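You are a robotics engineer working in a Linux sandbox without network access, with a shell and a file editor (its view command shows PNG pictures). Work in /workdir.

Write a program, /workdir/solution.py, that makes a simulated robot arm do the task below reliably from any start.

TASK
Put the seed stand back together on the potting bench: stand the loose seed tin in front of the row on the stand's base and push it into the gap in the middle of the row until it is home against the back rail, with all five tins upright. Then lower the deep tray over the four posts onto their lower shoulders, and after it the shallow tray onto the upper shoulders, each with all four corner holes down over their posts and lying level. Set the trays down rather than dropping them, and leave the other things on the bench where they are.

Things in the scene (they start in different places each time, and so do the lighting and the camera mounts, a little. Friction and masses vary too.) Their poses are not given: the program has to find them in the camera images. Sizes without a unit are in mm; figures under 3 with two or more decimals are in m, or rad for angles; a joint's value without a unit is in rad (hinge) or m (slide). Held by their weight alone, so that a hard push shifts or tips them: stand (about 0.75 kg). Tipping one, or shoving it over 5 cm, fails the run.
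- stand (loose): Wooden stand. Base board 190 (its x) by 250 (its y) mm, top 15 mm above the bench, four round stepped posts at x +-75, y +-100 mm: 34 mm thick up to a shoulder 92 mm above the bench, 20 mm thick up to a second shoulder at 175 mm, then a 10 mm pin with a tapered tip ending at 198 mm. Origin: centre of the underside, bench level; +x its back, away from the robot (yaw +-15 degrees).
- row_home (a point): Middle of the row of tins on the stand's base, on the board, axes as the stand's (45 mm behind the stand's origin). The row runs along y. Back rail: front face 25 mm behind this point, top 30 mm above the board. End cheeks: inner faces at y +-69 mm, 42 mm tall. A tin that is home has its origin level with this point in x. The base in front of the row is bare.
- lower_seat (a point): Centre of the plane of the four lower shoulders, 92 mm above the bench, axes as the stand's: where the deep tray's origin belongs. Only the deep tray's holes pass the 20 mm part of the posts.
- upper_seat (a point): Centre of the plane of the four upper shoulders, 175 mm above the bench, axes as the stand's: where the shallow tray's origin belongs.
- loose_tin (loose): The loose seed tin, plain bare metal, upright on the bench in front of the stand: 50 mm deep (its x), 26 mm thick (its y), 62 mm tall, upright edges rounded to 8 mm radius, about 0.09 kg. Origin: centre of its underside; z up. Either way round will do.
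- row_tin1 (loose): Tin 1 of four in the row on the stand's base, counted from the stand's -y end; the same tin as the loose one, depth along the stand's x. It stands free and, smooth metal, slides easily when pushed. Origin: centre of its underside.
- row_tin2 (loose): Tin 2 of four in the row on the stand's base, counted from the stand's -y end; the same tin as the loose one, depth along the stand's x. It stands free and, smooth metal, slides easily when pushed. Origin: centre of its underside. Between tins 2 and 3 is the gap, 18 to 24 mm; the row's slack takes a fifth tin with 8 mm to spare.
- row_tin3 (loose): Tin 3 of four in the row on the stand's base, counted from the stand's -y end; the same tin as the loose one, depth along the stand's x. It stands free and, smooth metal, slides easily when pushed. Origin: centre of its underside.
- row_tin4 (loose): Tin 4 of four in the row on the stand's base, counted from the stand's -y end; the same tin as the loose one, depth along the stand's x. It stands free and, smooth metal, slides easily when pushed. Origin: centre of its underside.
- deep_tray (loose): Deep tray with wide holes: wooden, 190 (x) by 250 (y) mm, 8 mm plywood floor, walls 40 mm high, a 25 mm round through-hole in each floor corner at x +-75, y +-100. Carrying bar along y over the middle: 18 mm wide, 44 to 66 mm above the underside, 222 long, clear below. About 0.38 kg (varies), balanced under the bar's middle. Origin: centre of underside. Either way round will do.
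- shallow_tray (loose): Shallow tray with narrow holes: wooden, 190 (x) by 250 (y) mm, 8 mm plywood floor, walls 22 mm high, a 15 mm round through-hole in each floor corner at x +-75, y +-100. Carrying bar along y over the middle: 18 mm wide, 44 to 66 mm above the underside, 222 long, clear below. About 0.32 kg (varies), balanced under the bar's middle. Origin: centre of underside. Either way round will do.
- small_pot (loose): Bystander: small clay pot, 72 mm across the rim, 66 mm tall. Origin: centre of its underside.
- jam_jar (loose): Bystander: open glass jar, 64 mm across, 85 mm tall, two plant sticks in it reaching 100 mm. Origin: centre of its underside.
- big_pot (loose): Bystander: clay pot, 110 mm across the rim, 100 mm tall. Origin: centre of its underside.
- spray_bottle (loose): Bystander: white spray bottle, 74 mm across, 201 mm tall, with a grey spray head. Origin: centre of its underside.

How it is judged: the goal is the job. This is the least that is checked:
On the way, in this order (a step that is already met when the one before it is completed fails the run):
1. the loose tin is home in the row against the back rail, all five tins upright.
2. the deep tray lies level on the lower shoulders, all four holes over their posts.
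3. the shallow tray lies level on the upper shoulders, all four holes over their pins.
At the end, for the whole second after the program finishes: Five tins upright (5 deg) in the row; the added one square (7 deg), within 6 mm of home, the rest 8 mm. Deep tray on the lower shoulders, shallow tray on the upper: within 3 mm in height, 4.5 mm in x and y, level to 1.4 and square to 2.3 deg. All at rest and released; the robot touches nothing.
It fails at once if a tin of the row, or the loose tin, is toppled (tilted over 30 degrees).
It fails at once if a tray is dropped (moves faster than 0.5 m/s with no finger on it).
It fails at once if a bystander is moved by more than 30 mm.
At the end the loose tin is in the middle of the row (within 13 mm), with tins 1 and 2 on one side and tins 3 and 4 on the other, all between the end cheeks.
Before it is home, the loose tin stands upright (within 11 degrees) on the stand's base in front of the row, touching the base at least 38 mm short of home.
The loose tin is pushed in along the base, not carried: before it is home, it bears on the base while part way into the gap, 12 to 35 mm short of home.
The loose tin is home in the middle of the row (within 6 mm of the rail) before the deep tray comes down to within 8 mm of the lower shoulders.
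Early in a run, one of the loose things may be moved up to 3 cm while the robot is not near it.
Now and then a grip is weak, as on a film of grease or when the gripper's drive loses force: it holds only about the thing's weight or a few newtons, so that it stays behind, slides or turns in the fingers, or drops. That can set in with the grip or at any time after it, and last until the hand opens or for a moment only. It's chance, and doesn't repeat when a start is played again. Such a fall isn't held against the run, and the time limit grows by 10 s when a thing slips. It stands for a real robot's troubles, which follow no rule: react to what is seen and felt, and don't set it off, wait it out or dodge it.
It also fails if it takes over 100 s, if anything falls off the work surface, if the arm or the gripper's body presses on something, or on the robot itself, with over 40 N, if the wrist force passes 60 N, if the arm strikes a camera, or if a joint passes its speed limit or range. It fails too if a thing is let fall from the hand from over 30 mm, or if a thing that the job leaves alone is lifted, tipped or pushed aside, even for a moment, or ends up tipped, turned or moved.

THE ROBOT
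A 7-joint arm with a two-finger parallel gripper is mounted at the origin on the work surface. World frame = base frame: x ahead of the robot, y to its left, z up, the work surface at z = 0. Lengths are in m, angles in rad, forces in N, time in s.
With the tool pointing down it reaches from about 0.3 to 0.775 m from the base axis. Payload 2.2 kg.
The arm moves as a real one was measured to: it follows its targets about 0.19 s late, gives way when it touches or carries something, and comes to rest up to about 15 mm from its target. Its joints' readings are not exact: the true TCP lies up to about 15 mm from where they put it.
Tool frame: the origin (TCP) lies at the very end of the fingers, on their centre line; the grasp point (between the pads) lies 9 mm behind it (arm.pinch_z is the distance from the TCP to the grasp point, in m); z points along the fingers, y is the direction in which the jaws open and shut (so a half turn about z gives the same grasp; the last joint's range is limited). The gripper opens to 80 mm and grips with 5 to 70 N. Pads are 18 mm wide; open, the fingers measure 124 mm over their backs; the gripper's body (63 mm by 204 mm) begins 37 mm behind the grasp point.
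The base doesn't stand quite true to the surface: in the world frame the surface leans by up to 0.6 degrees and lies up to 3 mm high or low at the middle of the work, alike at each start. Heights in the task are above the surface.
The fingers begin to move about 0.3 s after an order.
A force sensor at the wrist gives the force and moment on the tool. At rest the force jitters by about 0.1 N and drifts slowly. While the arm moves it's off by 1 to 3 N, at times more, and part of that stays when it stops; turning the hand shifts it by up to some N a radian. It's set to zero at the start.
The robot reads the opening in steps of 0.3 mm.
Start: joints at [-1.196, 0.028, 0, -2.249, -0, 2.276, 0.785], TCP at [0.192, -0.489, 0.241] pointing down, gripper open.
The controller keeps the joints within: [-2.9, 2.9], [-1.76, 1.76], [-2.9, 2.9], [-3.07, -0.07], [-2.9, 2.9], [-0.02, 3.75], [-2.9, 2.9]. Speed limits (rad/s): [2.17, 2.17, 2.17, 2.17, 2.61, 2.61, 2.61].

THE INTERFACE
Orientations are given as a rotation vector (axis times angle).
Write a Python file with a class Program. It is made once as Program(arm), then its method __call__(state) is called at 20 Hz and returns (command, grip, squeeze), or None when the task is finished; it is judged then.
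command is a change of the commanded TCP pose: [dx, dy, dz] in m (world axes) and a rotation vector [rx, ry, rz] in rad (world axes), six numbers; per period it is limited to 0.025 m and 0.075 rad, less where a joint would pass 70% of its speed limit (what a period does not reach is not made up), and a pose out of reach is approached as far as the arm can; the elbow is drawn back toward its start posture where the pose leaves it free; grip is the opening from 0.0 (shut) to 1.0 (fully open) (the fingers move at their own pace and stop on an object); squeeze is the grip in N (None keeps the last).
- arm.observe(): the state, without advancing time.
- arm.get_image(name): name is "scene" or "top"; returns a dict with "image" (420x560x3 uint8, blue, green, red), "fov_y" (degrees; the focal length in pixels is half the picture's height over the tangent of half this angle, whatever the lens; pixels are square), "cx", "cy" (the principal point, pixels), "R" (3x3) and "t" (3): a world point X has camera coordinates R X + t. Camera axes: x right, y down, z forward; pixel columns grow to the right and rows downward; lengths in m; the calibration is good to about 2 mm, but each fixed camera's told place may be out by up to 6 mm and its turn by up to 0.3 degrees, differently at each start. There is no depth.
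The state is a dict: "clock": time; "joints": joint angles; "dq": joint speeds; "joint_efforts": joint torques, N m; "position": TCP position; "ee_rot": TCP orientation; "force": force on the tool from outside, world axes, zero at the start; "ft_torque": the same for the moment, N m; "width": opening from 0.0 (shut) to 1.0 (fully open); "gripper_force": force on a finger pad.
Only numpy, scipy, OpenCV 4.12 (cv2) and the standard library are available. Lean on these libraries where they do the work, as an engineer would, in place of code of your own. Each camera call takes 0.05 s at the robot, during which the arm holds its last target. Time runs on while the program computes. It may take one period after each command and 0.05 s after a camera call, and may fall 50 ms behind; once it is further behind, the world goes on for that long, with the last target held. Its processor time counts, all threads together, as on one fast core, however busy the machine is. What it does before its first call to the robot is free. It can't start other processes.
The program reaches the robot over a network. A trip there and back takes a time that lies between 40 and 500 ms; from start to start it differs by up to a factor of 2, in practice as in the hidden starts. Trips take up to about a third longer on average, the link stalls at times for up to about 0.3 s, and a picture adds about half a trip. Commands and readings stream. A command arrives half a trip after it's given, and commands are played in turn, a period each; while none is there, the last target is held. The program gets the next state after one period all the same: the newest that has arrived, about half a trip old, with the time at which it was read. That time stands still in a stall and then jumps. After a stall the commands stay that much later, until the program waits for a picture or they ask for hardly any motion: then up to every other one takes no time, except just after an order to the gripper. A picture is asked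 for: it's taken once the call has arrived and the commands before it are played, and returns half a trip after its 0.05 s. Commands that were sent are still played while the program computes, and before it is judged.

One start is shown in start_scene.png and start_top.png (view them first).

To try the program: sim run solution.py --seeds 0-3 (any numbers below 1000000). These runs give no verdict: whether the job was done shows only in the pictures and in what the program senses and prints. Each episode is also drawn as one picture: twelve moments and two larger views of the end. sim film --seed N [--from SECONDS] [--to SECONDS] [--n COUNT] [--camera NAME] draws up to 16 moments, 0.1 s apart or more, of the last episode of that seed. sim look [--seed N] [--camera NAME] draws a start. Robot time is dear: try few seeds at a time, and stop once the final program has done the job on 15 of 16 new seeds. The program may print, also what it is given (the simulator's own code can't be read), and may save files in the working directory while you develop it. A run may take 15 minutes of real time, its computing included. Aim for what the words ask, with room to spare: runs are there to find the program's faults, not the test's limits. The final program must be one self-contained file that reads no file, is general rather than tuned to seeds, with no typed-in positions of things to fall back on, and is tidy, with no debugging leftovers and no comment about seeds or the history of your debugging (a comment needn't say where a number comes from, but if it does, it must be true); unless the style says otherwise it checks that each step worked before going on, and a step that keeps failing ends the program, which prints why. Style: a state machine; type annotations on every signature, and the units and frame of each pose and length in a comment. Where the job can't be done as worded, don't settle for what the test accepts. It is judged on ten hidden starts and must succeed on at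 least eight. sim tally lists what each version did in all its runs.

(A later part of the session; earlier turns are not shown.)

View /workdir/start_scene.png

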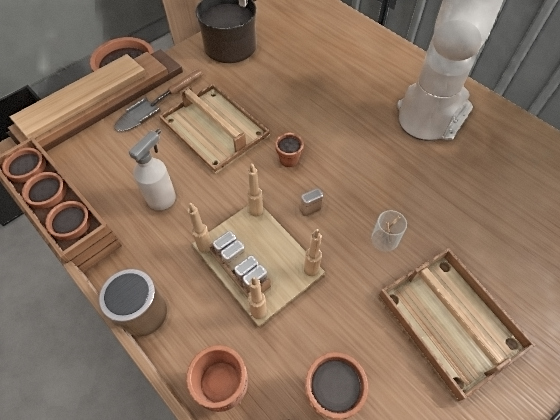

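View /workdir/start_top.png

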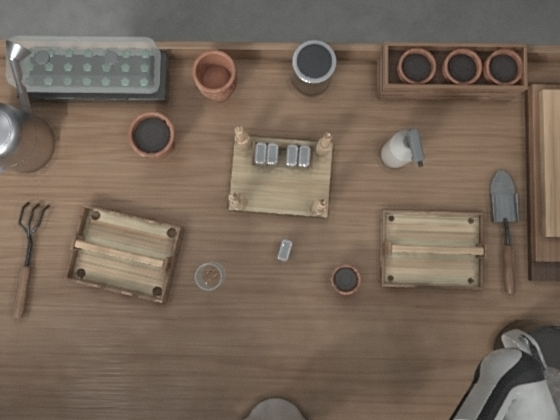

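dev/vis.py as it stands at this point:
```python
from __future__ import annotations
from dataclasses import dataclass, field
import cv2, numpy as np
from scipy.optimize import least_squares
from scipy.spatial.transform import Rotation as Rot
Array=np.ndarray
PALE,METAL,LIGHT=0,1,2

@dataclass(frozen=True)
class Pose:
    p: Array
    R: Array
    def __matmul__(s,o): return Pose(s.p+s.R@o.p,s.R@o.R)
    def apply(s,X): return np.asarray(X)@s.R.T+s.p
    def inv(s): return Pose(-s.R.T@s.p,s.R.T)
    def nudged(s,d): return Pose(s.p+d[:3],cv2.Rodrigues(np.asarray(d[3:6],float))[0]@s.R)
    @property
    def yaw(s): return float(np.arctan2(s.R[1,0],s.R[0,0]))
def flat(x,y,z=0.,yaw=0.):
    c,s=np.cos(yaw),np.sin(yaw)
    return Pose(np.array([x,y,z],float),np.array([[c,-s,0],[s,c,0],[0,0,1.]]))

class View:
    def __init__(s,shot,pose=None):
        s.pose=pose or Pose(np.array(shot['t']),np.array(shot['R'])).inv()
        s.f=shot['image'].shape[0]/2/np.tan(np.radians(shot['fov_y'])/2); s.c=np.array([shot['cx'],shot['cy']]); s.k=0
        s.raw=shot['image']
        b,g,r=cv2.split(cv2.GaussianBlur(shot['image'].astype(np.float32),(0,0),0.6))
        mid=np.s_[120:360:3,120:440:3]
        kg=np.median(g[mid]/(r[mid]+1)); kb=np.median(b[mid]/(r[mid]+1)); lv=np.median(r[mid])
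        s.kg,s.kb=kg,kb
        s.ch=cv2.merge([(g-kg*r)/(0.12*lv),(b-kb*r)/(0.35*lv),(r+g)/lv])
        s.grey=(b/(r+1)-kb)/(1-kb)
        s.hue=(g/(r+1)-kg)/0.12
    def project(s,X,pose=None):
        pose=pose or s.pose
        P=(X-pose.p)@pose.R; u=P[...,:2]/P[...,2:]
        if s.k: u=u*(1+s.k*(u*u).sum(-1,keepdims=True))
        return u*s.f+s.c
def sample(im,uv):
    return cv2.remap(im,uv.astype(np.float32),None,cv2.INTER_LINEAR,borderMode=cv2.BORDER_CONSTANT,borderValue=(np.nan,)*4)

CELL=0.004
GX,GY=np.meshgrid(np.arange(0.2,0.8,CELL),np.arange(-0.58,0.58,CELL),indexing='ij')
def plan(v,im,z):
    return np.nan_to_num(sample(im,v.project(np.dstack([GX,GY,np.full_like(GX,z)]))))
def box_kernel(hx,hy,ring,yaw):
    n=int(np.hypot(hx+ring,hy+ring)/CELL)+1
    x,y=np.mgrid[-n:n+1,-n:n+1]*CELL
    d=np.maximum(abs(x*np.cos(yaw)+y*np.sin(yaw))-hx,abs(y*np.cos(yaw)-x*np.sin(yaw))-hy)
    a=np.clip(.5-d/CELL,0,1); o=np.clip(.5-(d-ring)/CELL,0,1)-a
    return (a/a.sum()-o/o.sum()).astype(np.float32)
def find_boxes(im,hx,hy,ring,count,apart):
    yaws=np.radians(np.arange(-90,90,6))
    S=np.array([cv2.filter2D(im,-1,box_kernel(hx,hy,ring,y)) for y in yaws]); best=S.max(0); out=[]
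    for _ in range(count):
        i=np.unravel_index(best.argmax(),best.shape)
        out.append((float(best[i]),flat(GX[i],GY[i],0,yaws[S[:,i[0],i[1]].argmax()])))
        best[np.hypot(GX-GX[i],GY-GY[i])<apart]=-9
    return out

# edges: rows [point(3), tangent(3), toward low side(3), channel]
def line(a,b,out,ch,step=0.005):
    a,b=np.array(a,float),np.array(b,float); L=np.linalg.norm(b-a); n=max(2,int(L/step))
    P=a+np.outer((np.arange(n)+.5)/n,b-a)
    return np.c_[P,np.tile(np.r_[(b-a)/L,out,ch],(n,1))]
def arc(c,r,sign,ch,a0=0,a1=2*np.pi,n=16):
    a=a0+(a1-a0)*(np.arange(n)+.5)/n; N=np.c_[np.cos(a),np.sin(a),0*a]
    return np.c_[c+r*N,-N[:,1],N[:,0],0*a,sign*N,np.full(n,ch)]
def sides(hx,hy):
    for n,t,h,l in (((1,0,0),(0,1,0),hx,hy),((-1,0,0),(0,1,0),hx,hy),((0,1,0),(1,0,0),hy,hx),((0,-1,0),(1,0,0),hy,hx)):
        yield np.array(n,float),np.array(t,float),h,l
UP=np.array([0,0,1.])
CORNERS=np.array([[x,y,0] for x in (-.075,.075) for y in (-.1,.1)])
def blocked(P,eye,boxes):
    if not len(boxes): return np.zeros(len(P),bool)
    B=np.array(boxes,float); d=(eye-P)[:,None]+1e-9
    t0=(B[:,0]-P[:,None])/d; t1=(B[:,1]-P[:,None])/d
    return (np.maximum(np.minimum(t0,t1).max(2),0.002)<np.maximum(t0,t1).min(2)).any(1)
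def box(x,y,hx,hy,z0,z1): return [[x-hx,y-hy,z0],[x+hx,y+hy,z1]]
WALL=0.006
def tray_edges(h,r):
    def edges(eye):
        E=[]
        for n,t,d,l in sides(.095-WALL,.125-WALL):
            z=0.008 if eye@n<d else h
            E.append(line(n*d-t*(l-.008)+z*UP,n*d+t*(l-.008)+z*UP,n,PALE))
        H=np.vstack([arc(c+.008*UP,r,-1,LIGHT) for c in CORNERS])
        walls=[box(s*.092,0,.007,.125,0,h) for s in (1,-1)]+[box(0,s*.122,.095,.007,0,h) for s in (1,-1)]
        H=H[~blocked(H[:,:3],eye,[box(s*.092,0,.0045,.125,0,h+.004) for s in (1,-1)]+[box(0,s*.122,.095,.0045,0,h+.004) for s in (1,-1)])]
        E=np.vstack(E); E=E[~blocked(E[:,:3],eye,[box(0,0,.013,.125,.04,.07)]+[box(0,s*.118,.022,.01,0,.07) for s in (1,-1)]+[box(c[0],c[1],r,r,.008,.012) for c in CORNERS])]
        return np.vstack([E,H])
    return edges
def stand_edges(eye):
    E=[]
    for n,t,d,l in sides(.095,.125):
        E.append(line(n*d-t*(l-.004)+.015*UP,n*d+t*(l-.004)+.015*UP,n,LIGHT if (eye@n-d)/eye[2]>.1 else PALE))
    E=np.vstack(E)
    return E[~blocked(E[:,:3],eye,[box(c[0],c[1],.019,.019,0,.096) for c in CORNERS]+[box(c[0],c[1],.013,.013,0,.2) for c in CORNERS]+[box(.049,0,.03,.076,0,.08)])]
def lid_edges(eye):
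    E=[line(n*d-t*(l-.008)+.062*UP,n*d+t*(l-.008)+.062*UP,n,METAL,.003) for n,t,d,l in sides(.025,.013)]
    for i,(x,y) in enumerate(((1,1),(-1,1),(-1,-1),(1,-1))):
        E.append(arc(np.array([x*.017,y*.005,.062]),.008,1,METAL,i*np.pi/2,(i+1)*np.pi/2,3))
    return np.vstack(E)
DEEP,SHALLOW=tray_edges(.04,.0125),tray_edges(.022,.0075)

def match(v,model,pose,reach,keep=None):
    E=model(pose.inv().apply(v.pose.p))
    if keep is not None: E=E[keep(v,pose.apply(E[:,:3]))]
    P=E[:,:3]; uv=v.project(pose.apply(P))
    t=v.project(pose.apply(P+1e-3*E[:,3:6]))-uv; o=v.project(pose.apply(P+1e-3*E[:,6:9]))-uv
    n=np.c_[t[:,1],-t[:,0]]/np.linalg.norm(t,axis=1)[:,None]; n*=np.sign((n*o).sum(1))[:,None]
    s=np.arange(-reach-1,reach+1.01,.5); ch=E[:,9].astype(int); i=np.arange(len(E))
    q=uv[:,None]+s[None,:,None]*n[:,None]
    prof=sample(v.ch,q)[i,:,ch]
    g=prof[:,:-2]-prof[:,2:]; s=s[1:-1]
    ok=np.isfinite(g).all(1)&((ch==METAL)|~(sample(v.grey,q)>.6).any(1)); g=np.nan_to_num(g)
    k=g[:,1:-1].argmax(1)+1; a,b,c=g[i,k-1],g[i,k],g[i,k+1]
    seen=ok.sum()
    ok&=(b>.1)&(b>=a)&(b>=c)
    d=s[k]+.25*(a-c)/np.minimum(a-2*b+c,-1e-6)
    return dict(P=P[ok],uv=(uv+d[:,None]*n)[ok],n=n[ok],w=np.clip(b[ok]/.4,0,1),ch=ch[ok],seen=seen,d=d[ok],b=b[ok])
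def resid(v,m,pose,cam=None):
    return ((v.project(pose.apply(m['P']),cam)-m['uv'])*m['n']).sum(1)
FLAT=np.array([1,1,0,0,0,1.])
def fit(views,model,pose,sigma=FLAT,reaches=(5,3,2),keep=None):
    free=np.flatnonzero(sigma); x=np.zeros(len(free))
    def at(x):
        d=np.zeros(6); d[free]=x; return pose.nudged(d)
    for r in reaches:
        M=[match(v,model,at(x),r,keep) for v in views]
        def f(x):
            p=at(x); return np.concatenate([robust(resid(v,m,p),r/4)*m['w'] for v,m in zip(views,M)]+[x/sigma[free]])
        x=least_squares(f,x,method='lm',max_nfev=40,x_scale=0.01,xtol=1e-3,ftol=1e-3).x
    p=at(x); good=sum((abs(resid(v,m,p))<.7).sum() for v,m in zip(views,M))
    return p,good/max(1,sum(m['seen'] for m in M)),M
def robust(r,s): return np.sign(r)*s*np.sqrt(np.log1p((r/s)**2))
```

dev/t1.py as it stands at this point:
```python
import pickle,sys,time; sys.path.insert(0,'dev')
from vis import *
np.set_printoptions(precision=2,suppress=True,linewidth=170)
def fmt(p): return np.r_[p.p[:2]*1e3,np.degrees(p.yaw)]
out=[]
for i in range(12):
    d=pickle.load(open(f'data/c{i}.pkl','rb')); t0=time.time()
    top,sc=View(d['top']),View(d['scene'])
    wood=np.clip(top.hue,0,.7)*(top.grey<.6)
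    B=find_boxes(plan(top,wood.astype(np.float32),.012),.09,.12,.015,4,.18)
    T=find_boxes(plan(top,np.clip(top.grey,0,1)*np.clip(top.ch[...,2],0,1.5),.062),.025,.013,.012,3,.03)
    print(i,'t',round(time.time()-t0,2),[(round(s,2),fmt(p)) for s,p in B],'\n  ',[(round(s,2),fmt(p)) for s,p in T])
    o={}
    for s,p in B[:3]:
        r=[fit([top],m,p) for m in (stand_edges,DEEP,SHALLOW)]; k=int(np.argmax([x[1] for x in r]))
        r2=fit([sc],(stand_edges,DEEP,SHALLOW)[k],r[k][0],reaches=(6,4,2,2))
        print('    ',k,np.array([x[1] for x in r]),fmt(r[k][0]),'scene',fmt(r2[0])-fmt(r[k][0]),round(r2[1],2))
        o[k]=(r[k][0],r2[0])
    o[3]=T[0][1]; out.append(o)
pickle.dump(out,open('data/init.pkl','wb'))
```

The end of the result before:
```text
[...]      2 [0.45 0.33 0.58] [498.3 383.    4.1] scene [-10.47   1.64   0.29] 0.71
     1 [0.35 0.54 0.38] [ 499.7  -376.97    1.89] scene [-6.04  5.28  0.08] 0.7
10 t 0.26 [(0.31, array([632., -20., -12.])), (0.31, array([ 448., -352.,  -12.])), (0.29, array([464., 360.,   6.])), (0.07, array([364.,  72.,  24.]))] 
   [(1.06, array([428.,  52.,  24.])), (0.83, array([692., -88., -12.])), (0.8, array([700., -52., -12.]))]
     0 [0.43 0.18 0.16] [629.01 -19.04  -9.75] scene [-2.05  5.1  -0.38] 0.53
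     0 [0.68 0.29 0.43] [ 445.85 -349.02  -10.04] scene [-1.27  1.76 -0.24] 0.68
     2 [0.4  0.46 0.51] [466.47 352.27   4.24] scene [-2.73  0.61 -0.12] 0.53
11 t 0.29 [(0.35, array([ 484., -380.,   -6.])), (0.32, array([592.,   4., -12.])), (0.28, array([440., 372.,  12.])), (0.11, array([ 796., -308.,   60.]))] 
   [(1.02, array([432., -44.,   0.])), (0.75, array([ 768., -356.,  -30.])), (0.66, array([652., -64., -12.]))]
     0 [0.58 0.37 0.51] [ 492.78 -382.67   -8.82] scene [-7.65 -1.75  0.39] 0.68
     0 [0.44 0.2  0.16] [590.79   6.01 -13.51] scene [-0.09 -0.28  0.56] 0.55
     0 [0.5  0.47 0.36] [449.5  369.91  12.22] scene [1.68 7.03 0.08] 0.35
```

```bash
cd /workdir; cat > dev/t2.py <<'E'
import pickle,sys,time; sys.path.insert(0,'dev')
from vis import *
np.set_printoptions(precision=2,suppress=True,linewidth=170)
init=[]
for i in range(12):
    d=pickle.load(open(f'data/c{i}.pkl','rb'))
    top,sc=View(d['top']),View(d['scene'])
    B=[p for s,p in find_boxes(plan(top,(np.clip(top.hue,0,.7)*(top.grey<.6)).astype(np.float32),.012),.09,.12,.015,3,.18)]
    B.sort(key=lambda p:abs(p.p[1])); init.append((top,sc,B))
for c in (0,1):
  for k in (.1,.05,0,-.05,-.1,-.15,-.2):
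    S=[]
    for I in init[:6]:
        v=I[c]; v.k=k; B=I[2]
        S.append([fit([v],stand_edges,B[0],reaches=(7,5,3,2))[1]]+[max(fit([v],m,p,reaches=(7,5,3,2))[1] for m in (DEEP,SHALLOW)) for p in B[1:]])
    print(c,k,np.mean(S,0))
ims=[]
for c in (0,1):
    v=init[2][c]; v.k=0; a=cv2.resize(v.raw,None,fx=4,fy=4,interpolation=cv2.INTER_CUBIC)
    for p,ms in zip(init[2][2],([stand_edges],(DEEP,SHALLOW),(DEEP,SHALLOW))):
        r=[fit([v],m,p,reaches=(7,5,3,2))+(m,) for m in ms]; q,_,M,m=max(r,key=lambda x:x[1])
        for u in v.project(q.apply(m(q.inv().apply(v.pose.p))[:,:3])): cv2.circle(a,tuple(((u+.5)*4).astype(int).tolist()),1,(0,0,255),-1)
        for u in M[0]['uv']: cv2.circle(a,tuple(((u+.5)*4).astype(int).tolist()),1,(255,255,0),-1)
    ims.append(a)
cv2.imwrite('pics/a.png',ims[0][400:1300,200:2000]); cv2.imwrite('pics/b.png',ims[1][300:,600:])
E
python3 dev/t2.py
```

View /workdir/pics/a.png

View /workdir/pics/b.png

```text
0 0.1 [0.53 0.44 0.51]
0 0.05 [0.53 0.45 0.48]
0 0 [0.54 0.51 0.51]
0 -0.05 [0.54 0.48 0.5 ]
0 -0.1 [0.54 0.44 0.44]
0 -0.15 [0.54 0.42 0.42]
0 -0.2 [0.54 0.4  0.43]
1 0.1 [0.55 0.62 0.59]
1 0.05 [0.56 0.62 0.57]
1 0 [0.56 0.64 0.63]
1 -0.05 [0.56 0.59 0.54]
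1 -0.1 [0.54 0.57 0.49]
1 -0.15 [0.52 0.54 0.45]
1 -0.2 [0.48 0.54 0.45]
```

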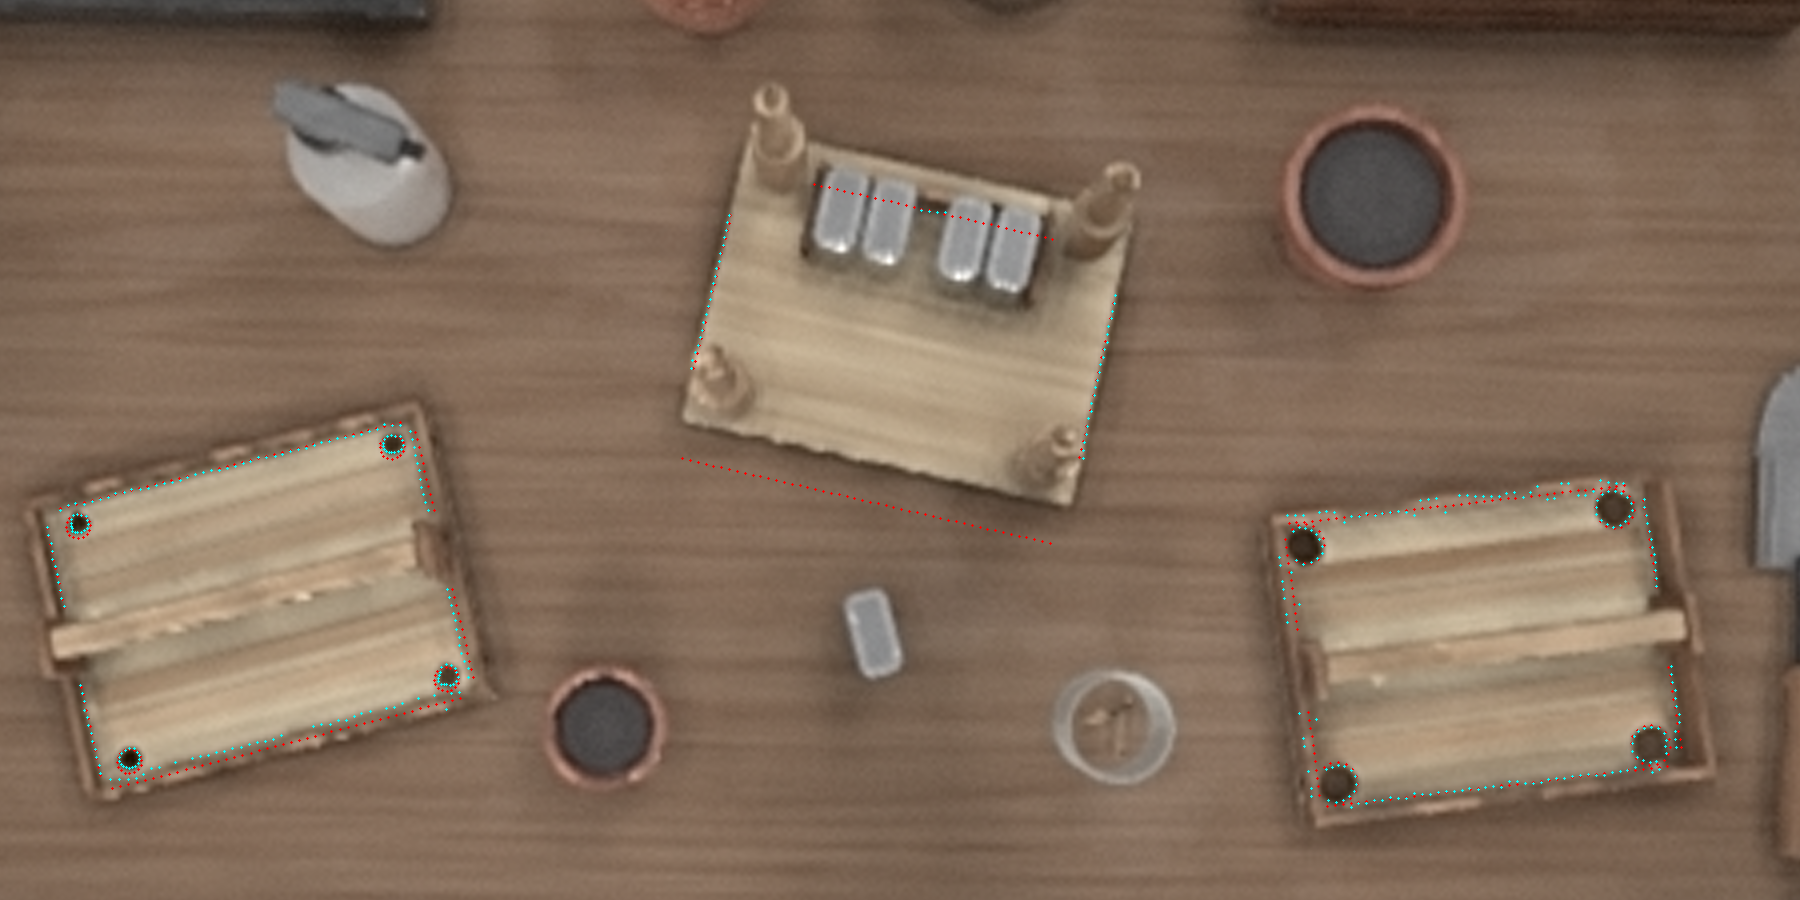

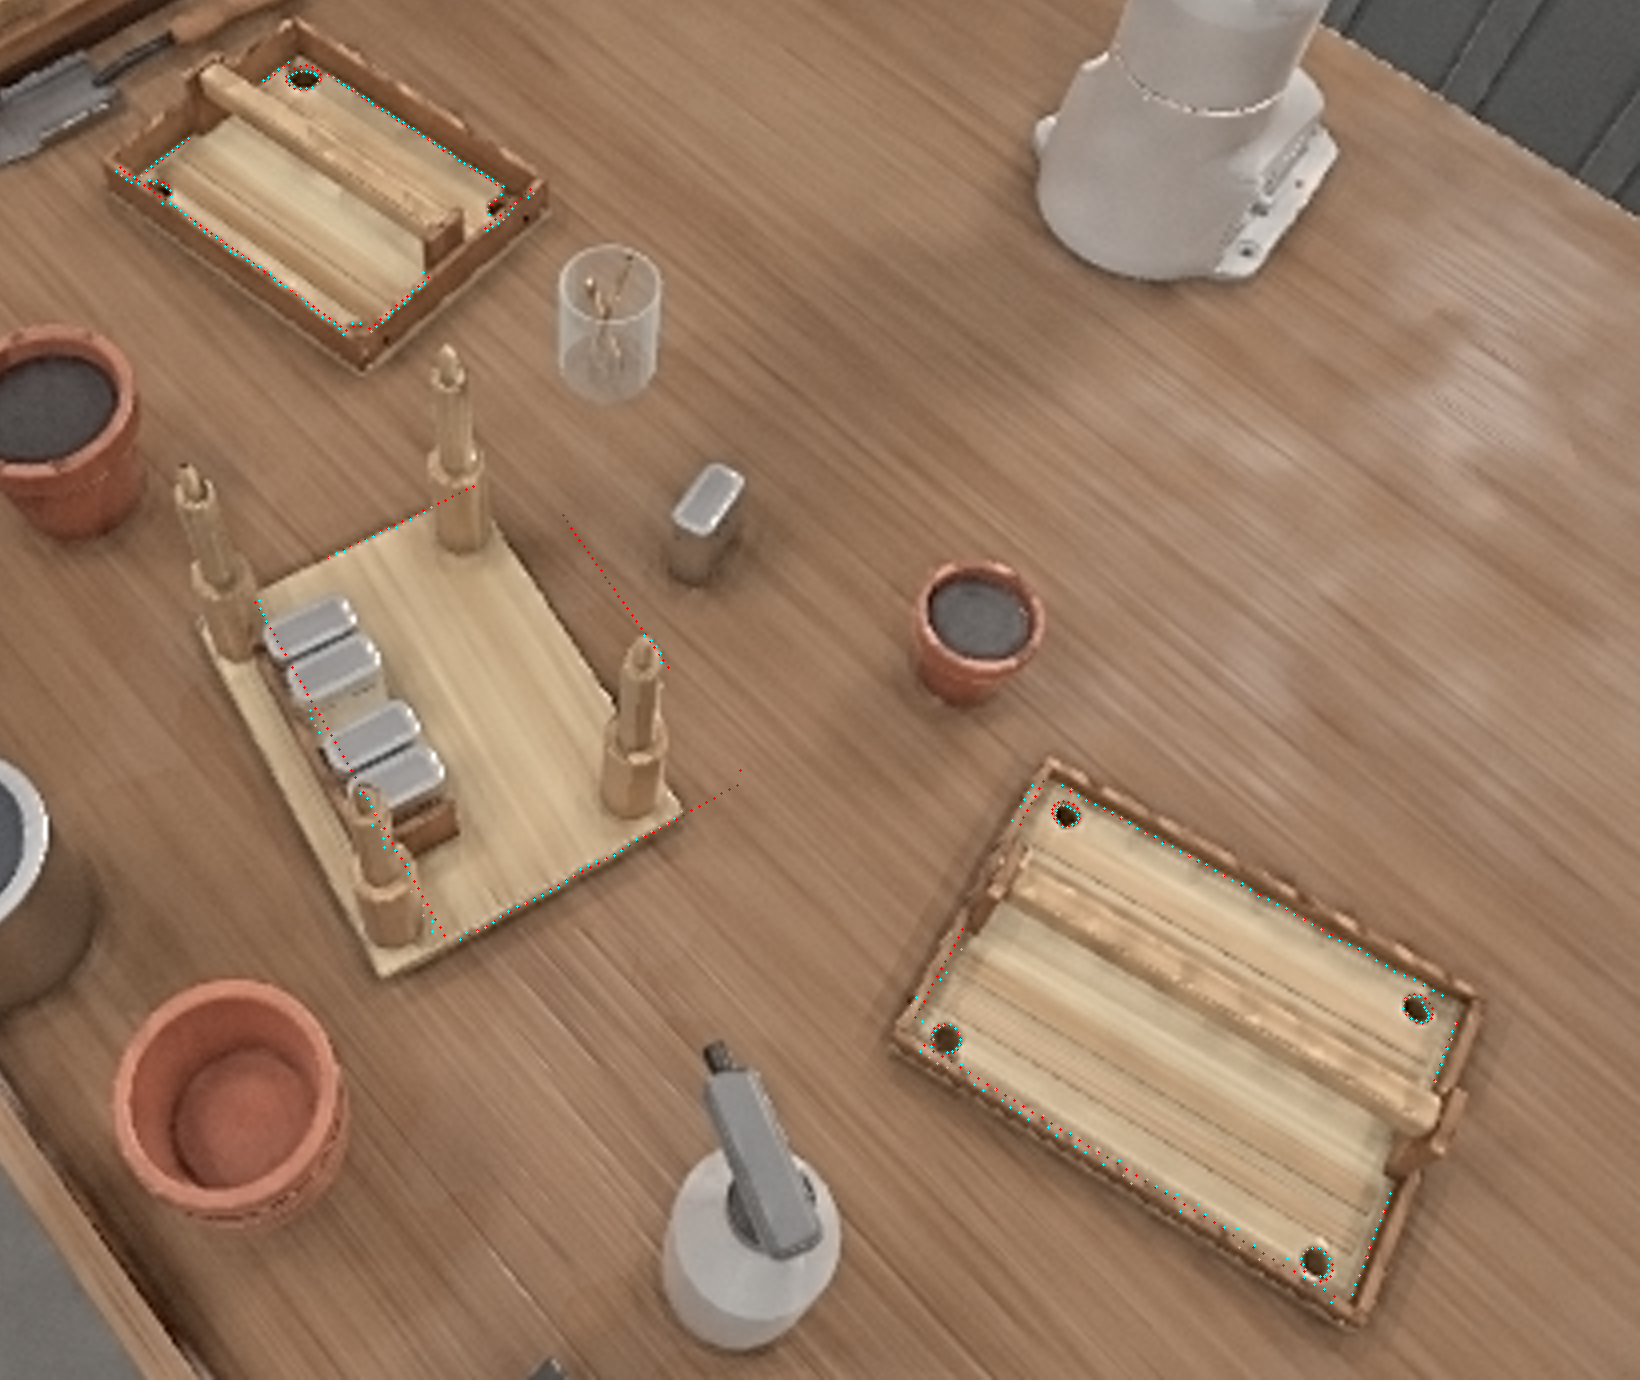

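```bash
cd /workdir; python3 - <<'E'
s=open('dev/vis.py').read()
s=s.replace("WALL=0.006","WALL=0.008")
s=s[:s.index("def match(")]+'''
class Edges:
    """profiles across the model's edges"""
    def __init__(m,v,model,pose,reach,keep=None):
        E=model(pose.inv().apply(v.pose.p))
        if keep is not None: E=E[keep(v,pose.apply(E[:,:3]))]
        P=E[:,:3]; uv=v.project(pose.apply(P))
        t=v.project(pose.apply(P+1e-3*E[:,3:6]))-uv; o=v.project(pose.apply(P+1e-3*E[:,6:9]))-uv
        n=np.c_[t[:,1],-t[:,0]]/np.linalg.norm(t,axis=1)[:,None]; n*=np.sign((n*o).sum(1))[:,None]
        s=np.arange(-reach-1,reach+1.01,.5); ch=E[:,9].astype(int); i=np.arange(len(E))
        q=uv[:,None]+s[None,:,None]*n[:,None]
        prof=sample(v.ch,q)[i,:,ch]
        prof[(ch!=METAL)[:,None]&(sample(v.grey,q)>.6)]=np.nan
        g=prof[:,:-2]-prof[:,2:]; s=s[1:-1]
        ok=np.isfinite(g).all(1); m.seen=ok.sum(); g=np.nan_to_num(g)
        k=g[:,1:-1].argmax(1)+1; a,b,c=g[i,k-1],g[i,k],g[i,k+1]
        ok&=(b>.1)&(b>=a)&(b>=c)
        d=s[k]+.25*(a-c)/np.minimum(a-2*b+c,-1e-6)
        m.v,m.P,m.n,m.uv0,m.g,m.s,m.E=v,P,n,uv,g,s,E
        m.uv=uv+d[:,None]*n; m.w=np.clip(b/.4,0,1)*ok; m.b=b
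    def resid(m,pose,cam=None):
        return ((m.v.project(pose.apply(m.P),cam)-m.uv)*m.n).sum(1)
def search(views,model,pose,span=.016,turn=.07,keep=None):
    a=np.arange(-span,span+1e-6,.002); D=np.array(np.meshgrid(a,a,np.arange(-turn,turn+1e-6,turn/4))).reshape(3,-1)
    S=0
    for v in views:
        m=Edges(v,model,pose,14,keep)
        J=np.array([(m.resid(pose.nudged(1e-3*np.eye(6)[k]))-m.resid(pose))/1e-3 for k in (0,1,5)]).T
        k=np.clip(np.rint((J@D-m.s[0])*2).astype(int),0,len(m.s)-1)
        S=S+np.take_along_axis(np.tanh(m.g/.5).astype(np.float32),k,1).sum(0)
    d=D[:,S.argmax()]
    return pose.nudged(np.array([d[0],d[1],0,0,0,d[2]]))
FLAT=np.array([1,1,0,0,0,1.])
def fit(views,model,pose,sigma=FLAT,reaches=(2.5,1.5),keep=None):
    free=np.flatnonzero(sigma); x=np.zeros(len(free))
    def at(x):
        d=np.zeros(6); d[free]=x; return pose.nudged(d)
    for r in reaches:
        M=[Edges(v,model,at(x),r,keep) for v in views]
        def f(x):
            p=at(x); return np.concatenate([robust(m.resid(p),r/3)*m.w for m in M]+[x/sigma[free]])
        x=least_squares(f,x,method='lm',max_nfev=40,x_scale=0.01,xtol=1e-3,ftol=1e-3).x
    p=at(x); good=sum(((abs(m.resid(p))<.7)&(m.w>0)).sum() for m in M)
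    return p,good/max(1,sum(m.seen for m in M)),M
def robust(r,s): return np.sign(r)*s*np.sqrt(np.log1p((r/s)**2))
def bundle(views,things,seen):
    """things: list of (model, pose); seen[c][k]: pose of thing k as fitted in view c alone"""
    M=[[Edges(v,mod,p,1.5) for (mod,_),p in zip(things,ps)] for v,ps in zip(views,seen)]
    sig=np.tile([.004]*3+[.005]*3,2)
    def un(x): return [v.pose.nudged(x[6*c:6*c+6]) for c,v in enumerate(views)],[p.nudged([a,b,0,0,0,c]) for (_,p),(a,b,c) in zip(things,x[12:].reshape(-1,3))]
    x=np.zeros(12+3*len(things))
    for s in (20,.5):
        def f(x):
            C,P=un(x); return np.concatenate([robust(m.resid(p,c),s)*m.w for c,ms in zip(C,M) for m,p in zip(ms,P)]+[x[:12]/sig])
        x=least_squares(f,x,method='lm',x_scale=.01,xtol=1e-4,ftol=1e-4).x
    return *un(x),M,x
'''
open('dev/vis.py','w').write(s)
E
cat > dev/t1.py <<'E'
import pickle,sys,time; sys.path.insert(0,'dev')
from vis import *
from collections import defaultdict
np.set_printoptions(precision=2,suppress=True,linewidth=170)
def fmt(p): return np.r_[p.p[:2]*1e3,np.degrees(p.yaw)]
out=[]; stat=defaultdict(list)
MM=(stand_edges,DEEP,SHALLOW)
for i in range(12):
    d=pickle.load(open(f'data/c{i}.pkl','rb')); t0=time.time()
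    top,sc=View(d['top']),View(d['scene'])
    B=[p for s,p in find_boxes(plan(top,np.clip(top.hue,0,.7).astype(np.float32),.012),.09,.12,.015,6,.18)]
    R=[[fit([top],m,search([top],m,p))[:2] for m in MM] for p in B]
    S=np.array([[x[1] for x in r] for r in R]); k=S.argmax(0)
    P=[R[k[j]][j][0] for j in range(3)]
    P2=[fit([sc],m,search([sc],m,p,.024,.02)) for m,p in zip(MM,P)]
    t1=time.time()
    C,Q,M,x=bundle([top,sc],list(zip(MM,P)),[P,[p[0] for p in P2]])
    print(i,round(t1-t0,2),round(time.time()-t1,2),k,S[k].ravel(),np.array([p[1] for p in P2]),'cam',np.round(x[:12]*1e3,1))
    top.pose,sc.pose=C
    print('    ',*[fmt(q) for q in Q],'|',*[fmt(fit([sc],m,q)[0])-fmt(fit([top],m,q)[0]) for m,q in zip(MM,Q)])
    for c in (0,1):
        for j in range(3):
            m=M[c][j]; r=-m.resid(Q[j],C[c])
            for e,rr,w,b in zip(m.E,r,m.w,m.b):
                if w>0: stat[(c,j,'hole' if (j and e[9]==2) else (tuple(e[6:8].astype(int).tolist()),round(float(e[2]),3),int(e[9])))].append((rr,b))
    out.append((C,Q))
for k in sorted(stat,key=str): a=np.array(stat[k]); print(k,len(a),'bias px %.2f sd %.2f str %.2f'%(np.median(a[:,0]),a[:,0].std(),np.median(a[:,1])))
pickle.dump(out,open('data/init.pkl','wb'))
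E
python3 dev/t1.py
```

```text
0 0.42 0.13 [1 2 1] [0.6  0.38 0.71 0.42 0.6  0.51 0.6  0.38 0.71] [0.49 0.32 0.59] cam [-1.  -0.3 -4.6 -0.7  1.9  2.5  1.   0.3 -3.  -1.4 -7.2 -2.1]
     [469.81 356.03  -4.66] [ 475.3  -350.53   19.01] [470.9  354.39  -4.58] | [-0.48 -1.53  0.03] [ 0.02  0.44 -0.27] [ 0.26 -0.63 -0.23]
1 0.55 0.14 [1 2 0] [1.   0.46 0.44 0.48 0.68 0.52 0.76 0.42 0.59] [1.   0.62 0.52] cam [ 2.1 -1.6 -0.5 -4.2 -4.4  0.9 -2.1  1.6  2.1 -0.3 -2.7 -3.1]
     [641.51  41.82  12.86] [ 434.76 -334.55   -9.16] [499.39 371.22 -15.37] | [0.3  0.15 0.03] [-0.37  1.07 -1.09] [-0.93 -0.77 -0.35]
2 0.53 0.14 [0 1 0] [0.62 0.45 0.69 0.61 0.55 0.5  0.62 0.45 0.69] [0.77 0.43 0.64] cam [-1.8 -0.9 -4.   1.4  1.3  2.1  1.8  0.9  3.1 -5.4 -3.9 -1.7]
     [444.91 382.97  15.19] [ 429.07 -377.18    7.23] [446.6  384.18  15.29] | [-1.65 -1.06 -0.24] [ 2.19  1.6  -1.39] [ 0.3  -0.02 -0.4 ]
3 0.47 0.09 [1 2 1] [0.61 0.26 0.59 0.47 0.65 0.51 0.61 0.26 0.59] [0.71 0.48 0.58] cam [ 0.   0.6 -1.4  0.9 -0.5  0.5 -0.  -0.6 -0.1 -2.4 -0.8 -0.1]
     [ 422.87 -354.2   -16.55] [492.47 361.76  10.98] [ 424.31 -351.95  -16.43] | [-1.09 -1.37 -0.06] [ 0.06 -0.09 -0.04] [ 1.35  2.51 -0.01]
4 0.43 0.09 [0 2 1] [0.98 0.46 0.36 0.48 0.49 0.38 0.42 0.36 0.66] [1.   0.48 0.73] cam [-0.1  0.2  3.1 -1.8 -1.7  2.9  0.1 -0.2 -2.4  1.  -7.2 -2.7]
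     [657.91   2.56 -12.05] [ 447.8  -370.55   18.16] [459.27 360.96   5.62] | [0.5  0.18 0.12] [-0.02 -0.54 -0.54] [-0.44 -0.29 -0.1 ]
5 0.44 0.05 [2 1 0] [0.99 0.42 0.48 0.48 0.51 0.46 0.66 0.35 0.65] [1.   0.56 0.53] cam [ 1.   0.2  2.2 -0.8 -3.4  3.8 -1.  -0.3 -2.9  0.9 -5.  -4.2]
     [656.04  27.48  -6.09] [478.16 377.43  16.01] [ 493.28 -383.57  -20.07] | [ 0.74 -0.11  0.26] [-1.05 -0.36 -0.02] [-0.72  0.12  0.11]
6 0.3 0.06 [3 2 0] [0.97 0.41 0.37 0.53 0.52 0.41 0.57 0.39 0.64] [0.98 0.52 0.71] cam [ 1.5  0.3 -0.4  0.7 -3.5  1.7 -1.5 -0.3 -1.7 -2.3 -1.9 -2.4]
     [645.53 -14.04  -3.6 ] [483.48 361.51  14.9 ] [ 435.92 -362.5    -7.16] | [ 0.27 -0.34 -0.01] [-0.23 -0.14 -0.11] [ 0.15  1.2  -0.05]
7 0.33 0.09 [0 1 1] [0.97 0.34 0.38 0.65 0.41 0.64 0.65 0.41 0.64] [1.   0.37 0.56] cam [-0.8  1.5  1.2  3.4  1.  -0.7  0.8 -1.5  0.7  2.7 -3.8  2.1]
     [643.58  40.31  -7.88] [ 474.   -354.97   -9.67] [ 469.18 -353.86  -10.08] | [-0.03 -0.07 -0.06] [-3.01  1.07 -0.51] [-0.97  1.47 -0.16]
8 0.35 0.09 [1 2 0] [0.95 0.4  0.49 0.59 0.59 0.46 0.71 0.39 0.7 ] [0.98 0.39 0.72] cam [ 1.7  1.  -1.2  0.8 -3.4  1.5 -1.7 -1.   2.5  0.6 -3.  -1.7]
     [637.54  41.17   8.19] [ 473.42 -365.21   -4.58] [426.52 341.67 -11.23] | [ 0.14  0.52 -0.24] [ 2.03 -0.42 -1.98] [-0.17 -0.93 -0.09]
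9 0.33 0.05 [0 2 1] [1.   0.44 0.39 0.32 0.7  0.55 0.53 0.52 0.67] [0.99 0.57 0.5 ] cam [-0.4 -0.2 -1.5 -0.9 -0.5  2.7  0.4  0.2 -0.1 -5.4 -9.7 -2.6]
     [660.78 -17.86   7.9 ] [ 500.91 -377.59    1.67] [497.62 381.22   4.17] | [ 0.43  0.14 -0.13] [ 0.05  1.07 -0.86] [-0.44 -0.61 -0.24]
10 0.33 0.06 [0 3 1] [1.   0.46 0.46 0.41 0.49 0.48 0.7  0.33 0.57] [0.98 0.34 0.58] cam [ 1.8  0.3  0.  -0.7 -4.6 -1.1 -1.8 -0.3 -0.7 -5.  -7.6  0.3]
     [665.19 -24.74 -10.19] [470.56 352.32   3.98] [ 453.3  -347.81  -10.3 ] | [ 0.09 -0.09  0.11] [-0.53 -0.56 -0.26] [ 0.08  1.29 -0.07]
11 0.4 0.11 [1 3 1] [0.71 0.43 0.67 0.5  0.55 0.5  0.71 0.43 0.67] [0.67 0.57 0.72] cam [ 0.6 -0.3 -1.2 -1.4 -3.2 -0.1 -0.6  0.3 -1.7 -1.9 -1.9 -0.5]
     [ 486.65 -384.28   -8.76] [445.31 361.07  12.4 ] [ 488.05 -381.01   -8.81] | [-1.3  -1.5   0.42] [ 0.27 -0.4   0.11] [0.71 1.88 0.2 ]
(0, 0, ((-1, 0), 0.015, 0)) 334 bias px -0.05 sd 1.71 str 0.30
(0, 0, ((-1, 0), 0.015, 2)) 187 bias px 0.07 sd 0.24 str 0.49
(0, 0, ((0, -1), 0.015, 0)) 225 bias px -0.10 sd 0.21 str 0.38
(0, 0, ((0, -1), 0.015, 2)) 48 bias px 0.04 sd 0.33 str 0.26
(0, 0, ((0, 1), 0.015, 0)) 208 bias px -0.11 sd 0.27 str 0.36
(0, 0, ((0, 1), 0.015, 2)) 53 bias px 0.49 sd 0.33 str 0.20
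(0, 0, ((1, 0), 0.015, 0)) 157 bias px 0.00 sd 0.32 str 0.23
(0, 1, 'hole') 619 bias px 0.27 sd 0.68 str 0.43
(0, 1, ((-1, 0), 0.008, 0)) 235 bias px -0.20 sd 0.62 str 0.17
(0, 1, ((-1, 0), 0.04, 0)) 170 bias px -0.49 sd 0.98 str 0.19
(0, 1, ((0, -1), 0.008, 0)) 132 bias px 0.89 sd 0.41 str 0.26
(0, 1, ((0, -1), 0.04, 0)) 66 bias px -0.58 sd 0.64 str 0.15
(0, 1, ((0, 1), 0.008, 0)) 110 bias px 0.91 sd 0.57 str 0.20
(0, 1, ((0, 1), 0.04, 0)) 94 bias px -0.39 sd 2.12 str 0.14
(0, 1, ((1, 0), 0.008, 0)) 384 bias px -0.01 sd 0.91 str 0.18
(0, 2, 'hole') 751 bias px 0.40 sd 0.42 str 0.55
(0, 2, ((-1, 0), 0.008, 0)) 295 bias px -0.62 sd 0.61 str 0.26
(0, 2, ((-1, 0), 0.022, 0)) 203 bias px -0.81 sd 0.49 str 0.24
(0, 2, ((0, -1), 0.008, 0)) 131 bias px 0.52 sd 0.28 str 0.28
(0, 2, ((0, -1), 0.022, 0)) 100 bias px -0.39 sd 0.68 str 0.19
(0, 2, ((0, 1), 0.008, 0)) 132 bias px 0.54 sd 0.31 str 0.31
(0, 2, ((0, 1), 0.022, 0)) 118 bias px -0.87 sd 0.71 str 0.16
(0, 2, ((1, 0), 0.008, 0)) 443 bias px -0.34 sd 0.50 str 0.24
(0, 2, ((1, 0), 0.022, 0)) 41 bias px -0.89 sd 0.46 str 0.25
(1, 0, ((-1, 0), 0.015, 0)) 253 bias px -0.24 sd 0.22 str 0.41
(1, 0, ((0, -1), 0.015, 0)) 209 bias px -0.11 sd 0.77 str 0.40
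(1, 0, ((0, 1), 0.015, 0)) 11 bias px -0.99 sd 0.76 str 0.26
(1, 0, ((0, 1), 0.015, 2)) 346 bias px -0.05 sd 0.31 str 0.42
(1, 0, ((1, 0), 0.015, 0)) 240 bias px -0.02 sd 0.20 str 0.37
(1, 0, ((1, 0), 0.015, 2)) 323 bias px -0.06 sd 0.31 str 0.34
(1, 1, 'hole') 403 bias px 0.35 sd 0.69 str 0.46
(1, 1, ((-1, 0), 0.008, 0)) 370 bias px 0.32 sd 0.45 str 0.41
(1, 1, ((0, -1), 0.008, 0)) 168 bias px 0.20 sd 0.68 str 0.31
(1, 1, ((0, -1), 0.04, 0)) 16 bias px -1.21 sd 0.85 str 0.21
(1, 1, ((0, 1), 0.008, 0)) 90 bias px 0.51 sd 0.73 str 0.21
(1, 1, ((0, 1), 0.04, 0)) 64 bias px 0.46 sd 1.13 str 0.26
(1, 1, ((1, 0), 0.04, 0)) 369 bias px 0.64 sd 1.14 str 0.32
(1, 2, 'hole') 654 bias px 0.35 sd 0.64 str 0.54
(1, 2, ((-1, 0), 0.008, 0)) 510 bias px 0.19 sd 0.41 str 0.43
(1, 2, ((0, -1), 0.008, 0)) 204 bias px 0.37 sd 0.45 str 0.41
(1, 2, ((0, -1), 0.022, 0)) 18 bias px -0.98 sd 0.49 str 0.24
(1, 2, ((0, 1), 0.008, 0)) 95 bias px 0.20 sd 0.58 str 0.27
(1, 2, ((0, 1), 0.022, 0)) 55 bias px 0.92 sd 0.85 str 0.29
(1, 2, ((1, 0), 0.022, 0)) 365 bias px 0.11 sd 0.77 str 0.25
```

```bash
cd /workdir; cat > dev/v4.py <<'E'
import pickle,sys; sys.path.insert(0,'dev')
from vis import *
init=pickle.load(open('data/init.pkl','rb'))
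rows=[]
for i,j in ((1,2),(9,2),(10,1),(5,1)):
    d=pickle.load(open(f'data/c{i}.pkl','rb')); C,Q=init[i]; r=[]
    for n,c in zip(('scene','top'),C[::-1]):
        v=View(d[n],c); h=(0,.04,.022)[j]
        x,y=np.meshgrid(np.arange(.11,-.11,-.0005),np.arange(.14,-.14,-.0005),indexing='ij')
        uv=v.project(Q[j].apply(np.dstack([x,y,0*x+h]))).astype(np.float32)
        a=cv2.remap(v.raw,uv,None,cv2.INTER_CUBIC)
        for p in ((30,30),(530,30),(30,410),(530,410)): cv2.circle(a,p,2,(255,0,0),-1)
        r.append(a)
        if n=='scene': r.append(cv2.cvtColor(np.clip(110+100*cv2.remap(v.ch[...,0],uv,None,cv2.INTER_CUBIC),0,255).astype(np.uint8),cv2.COLOR_GRAY2BGR))
    rows.append(np.hstack(r))
cv2.imwrite('pics/a.png',np.vstack(rows))
E
python3 dev/v4.py
```

View /workdir/pics/a.png

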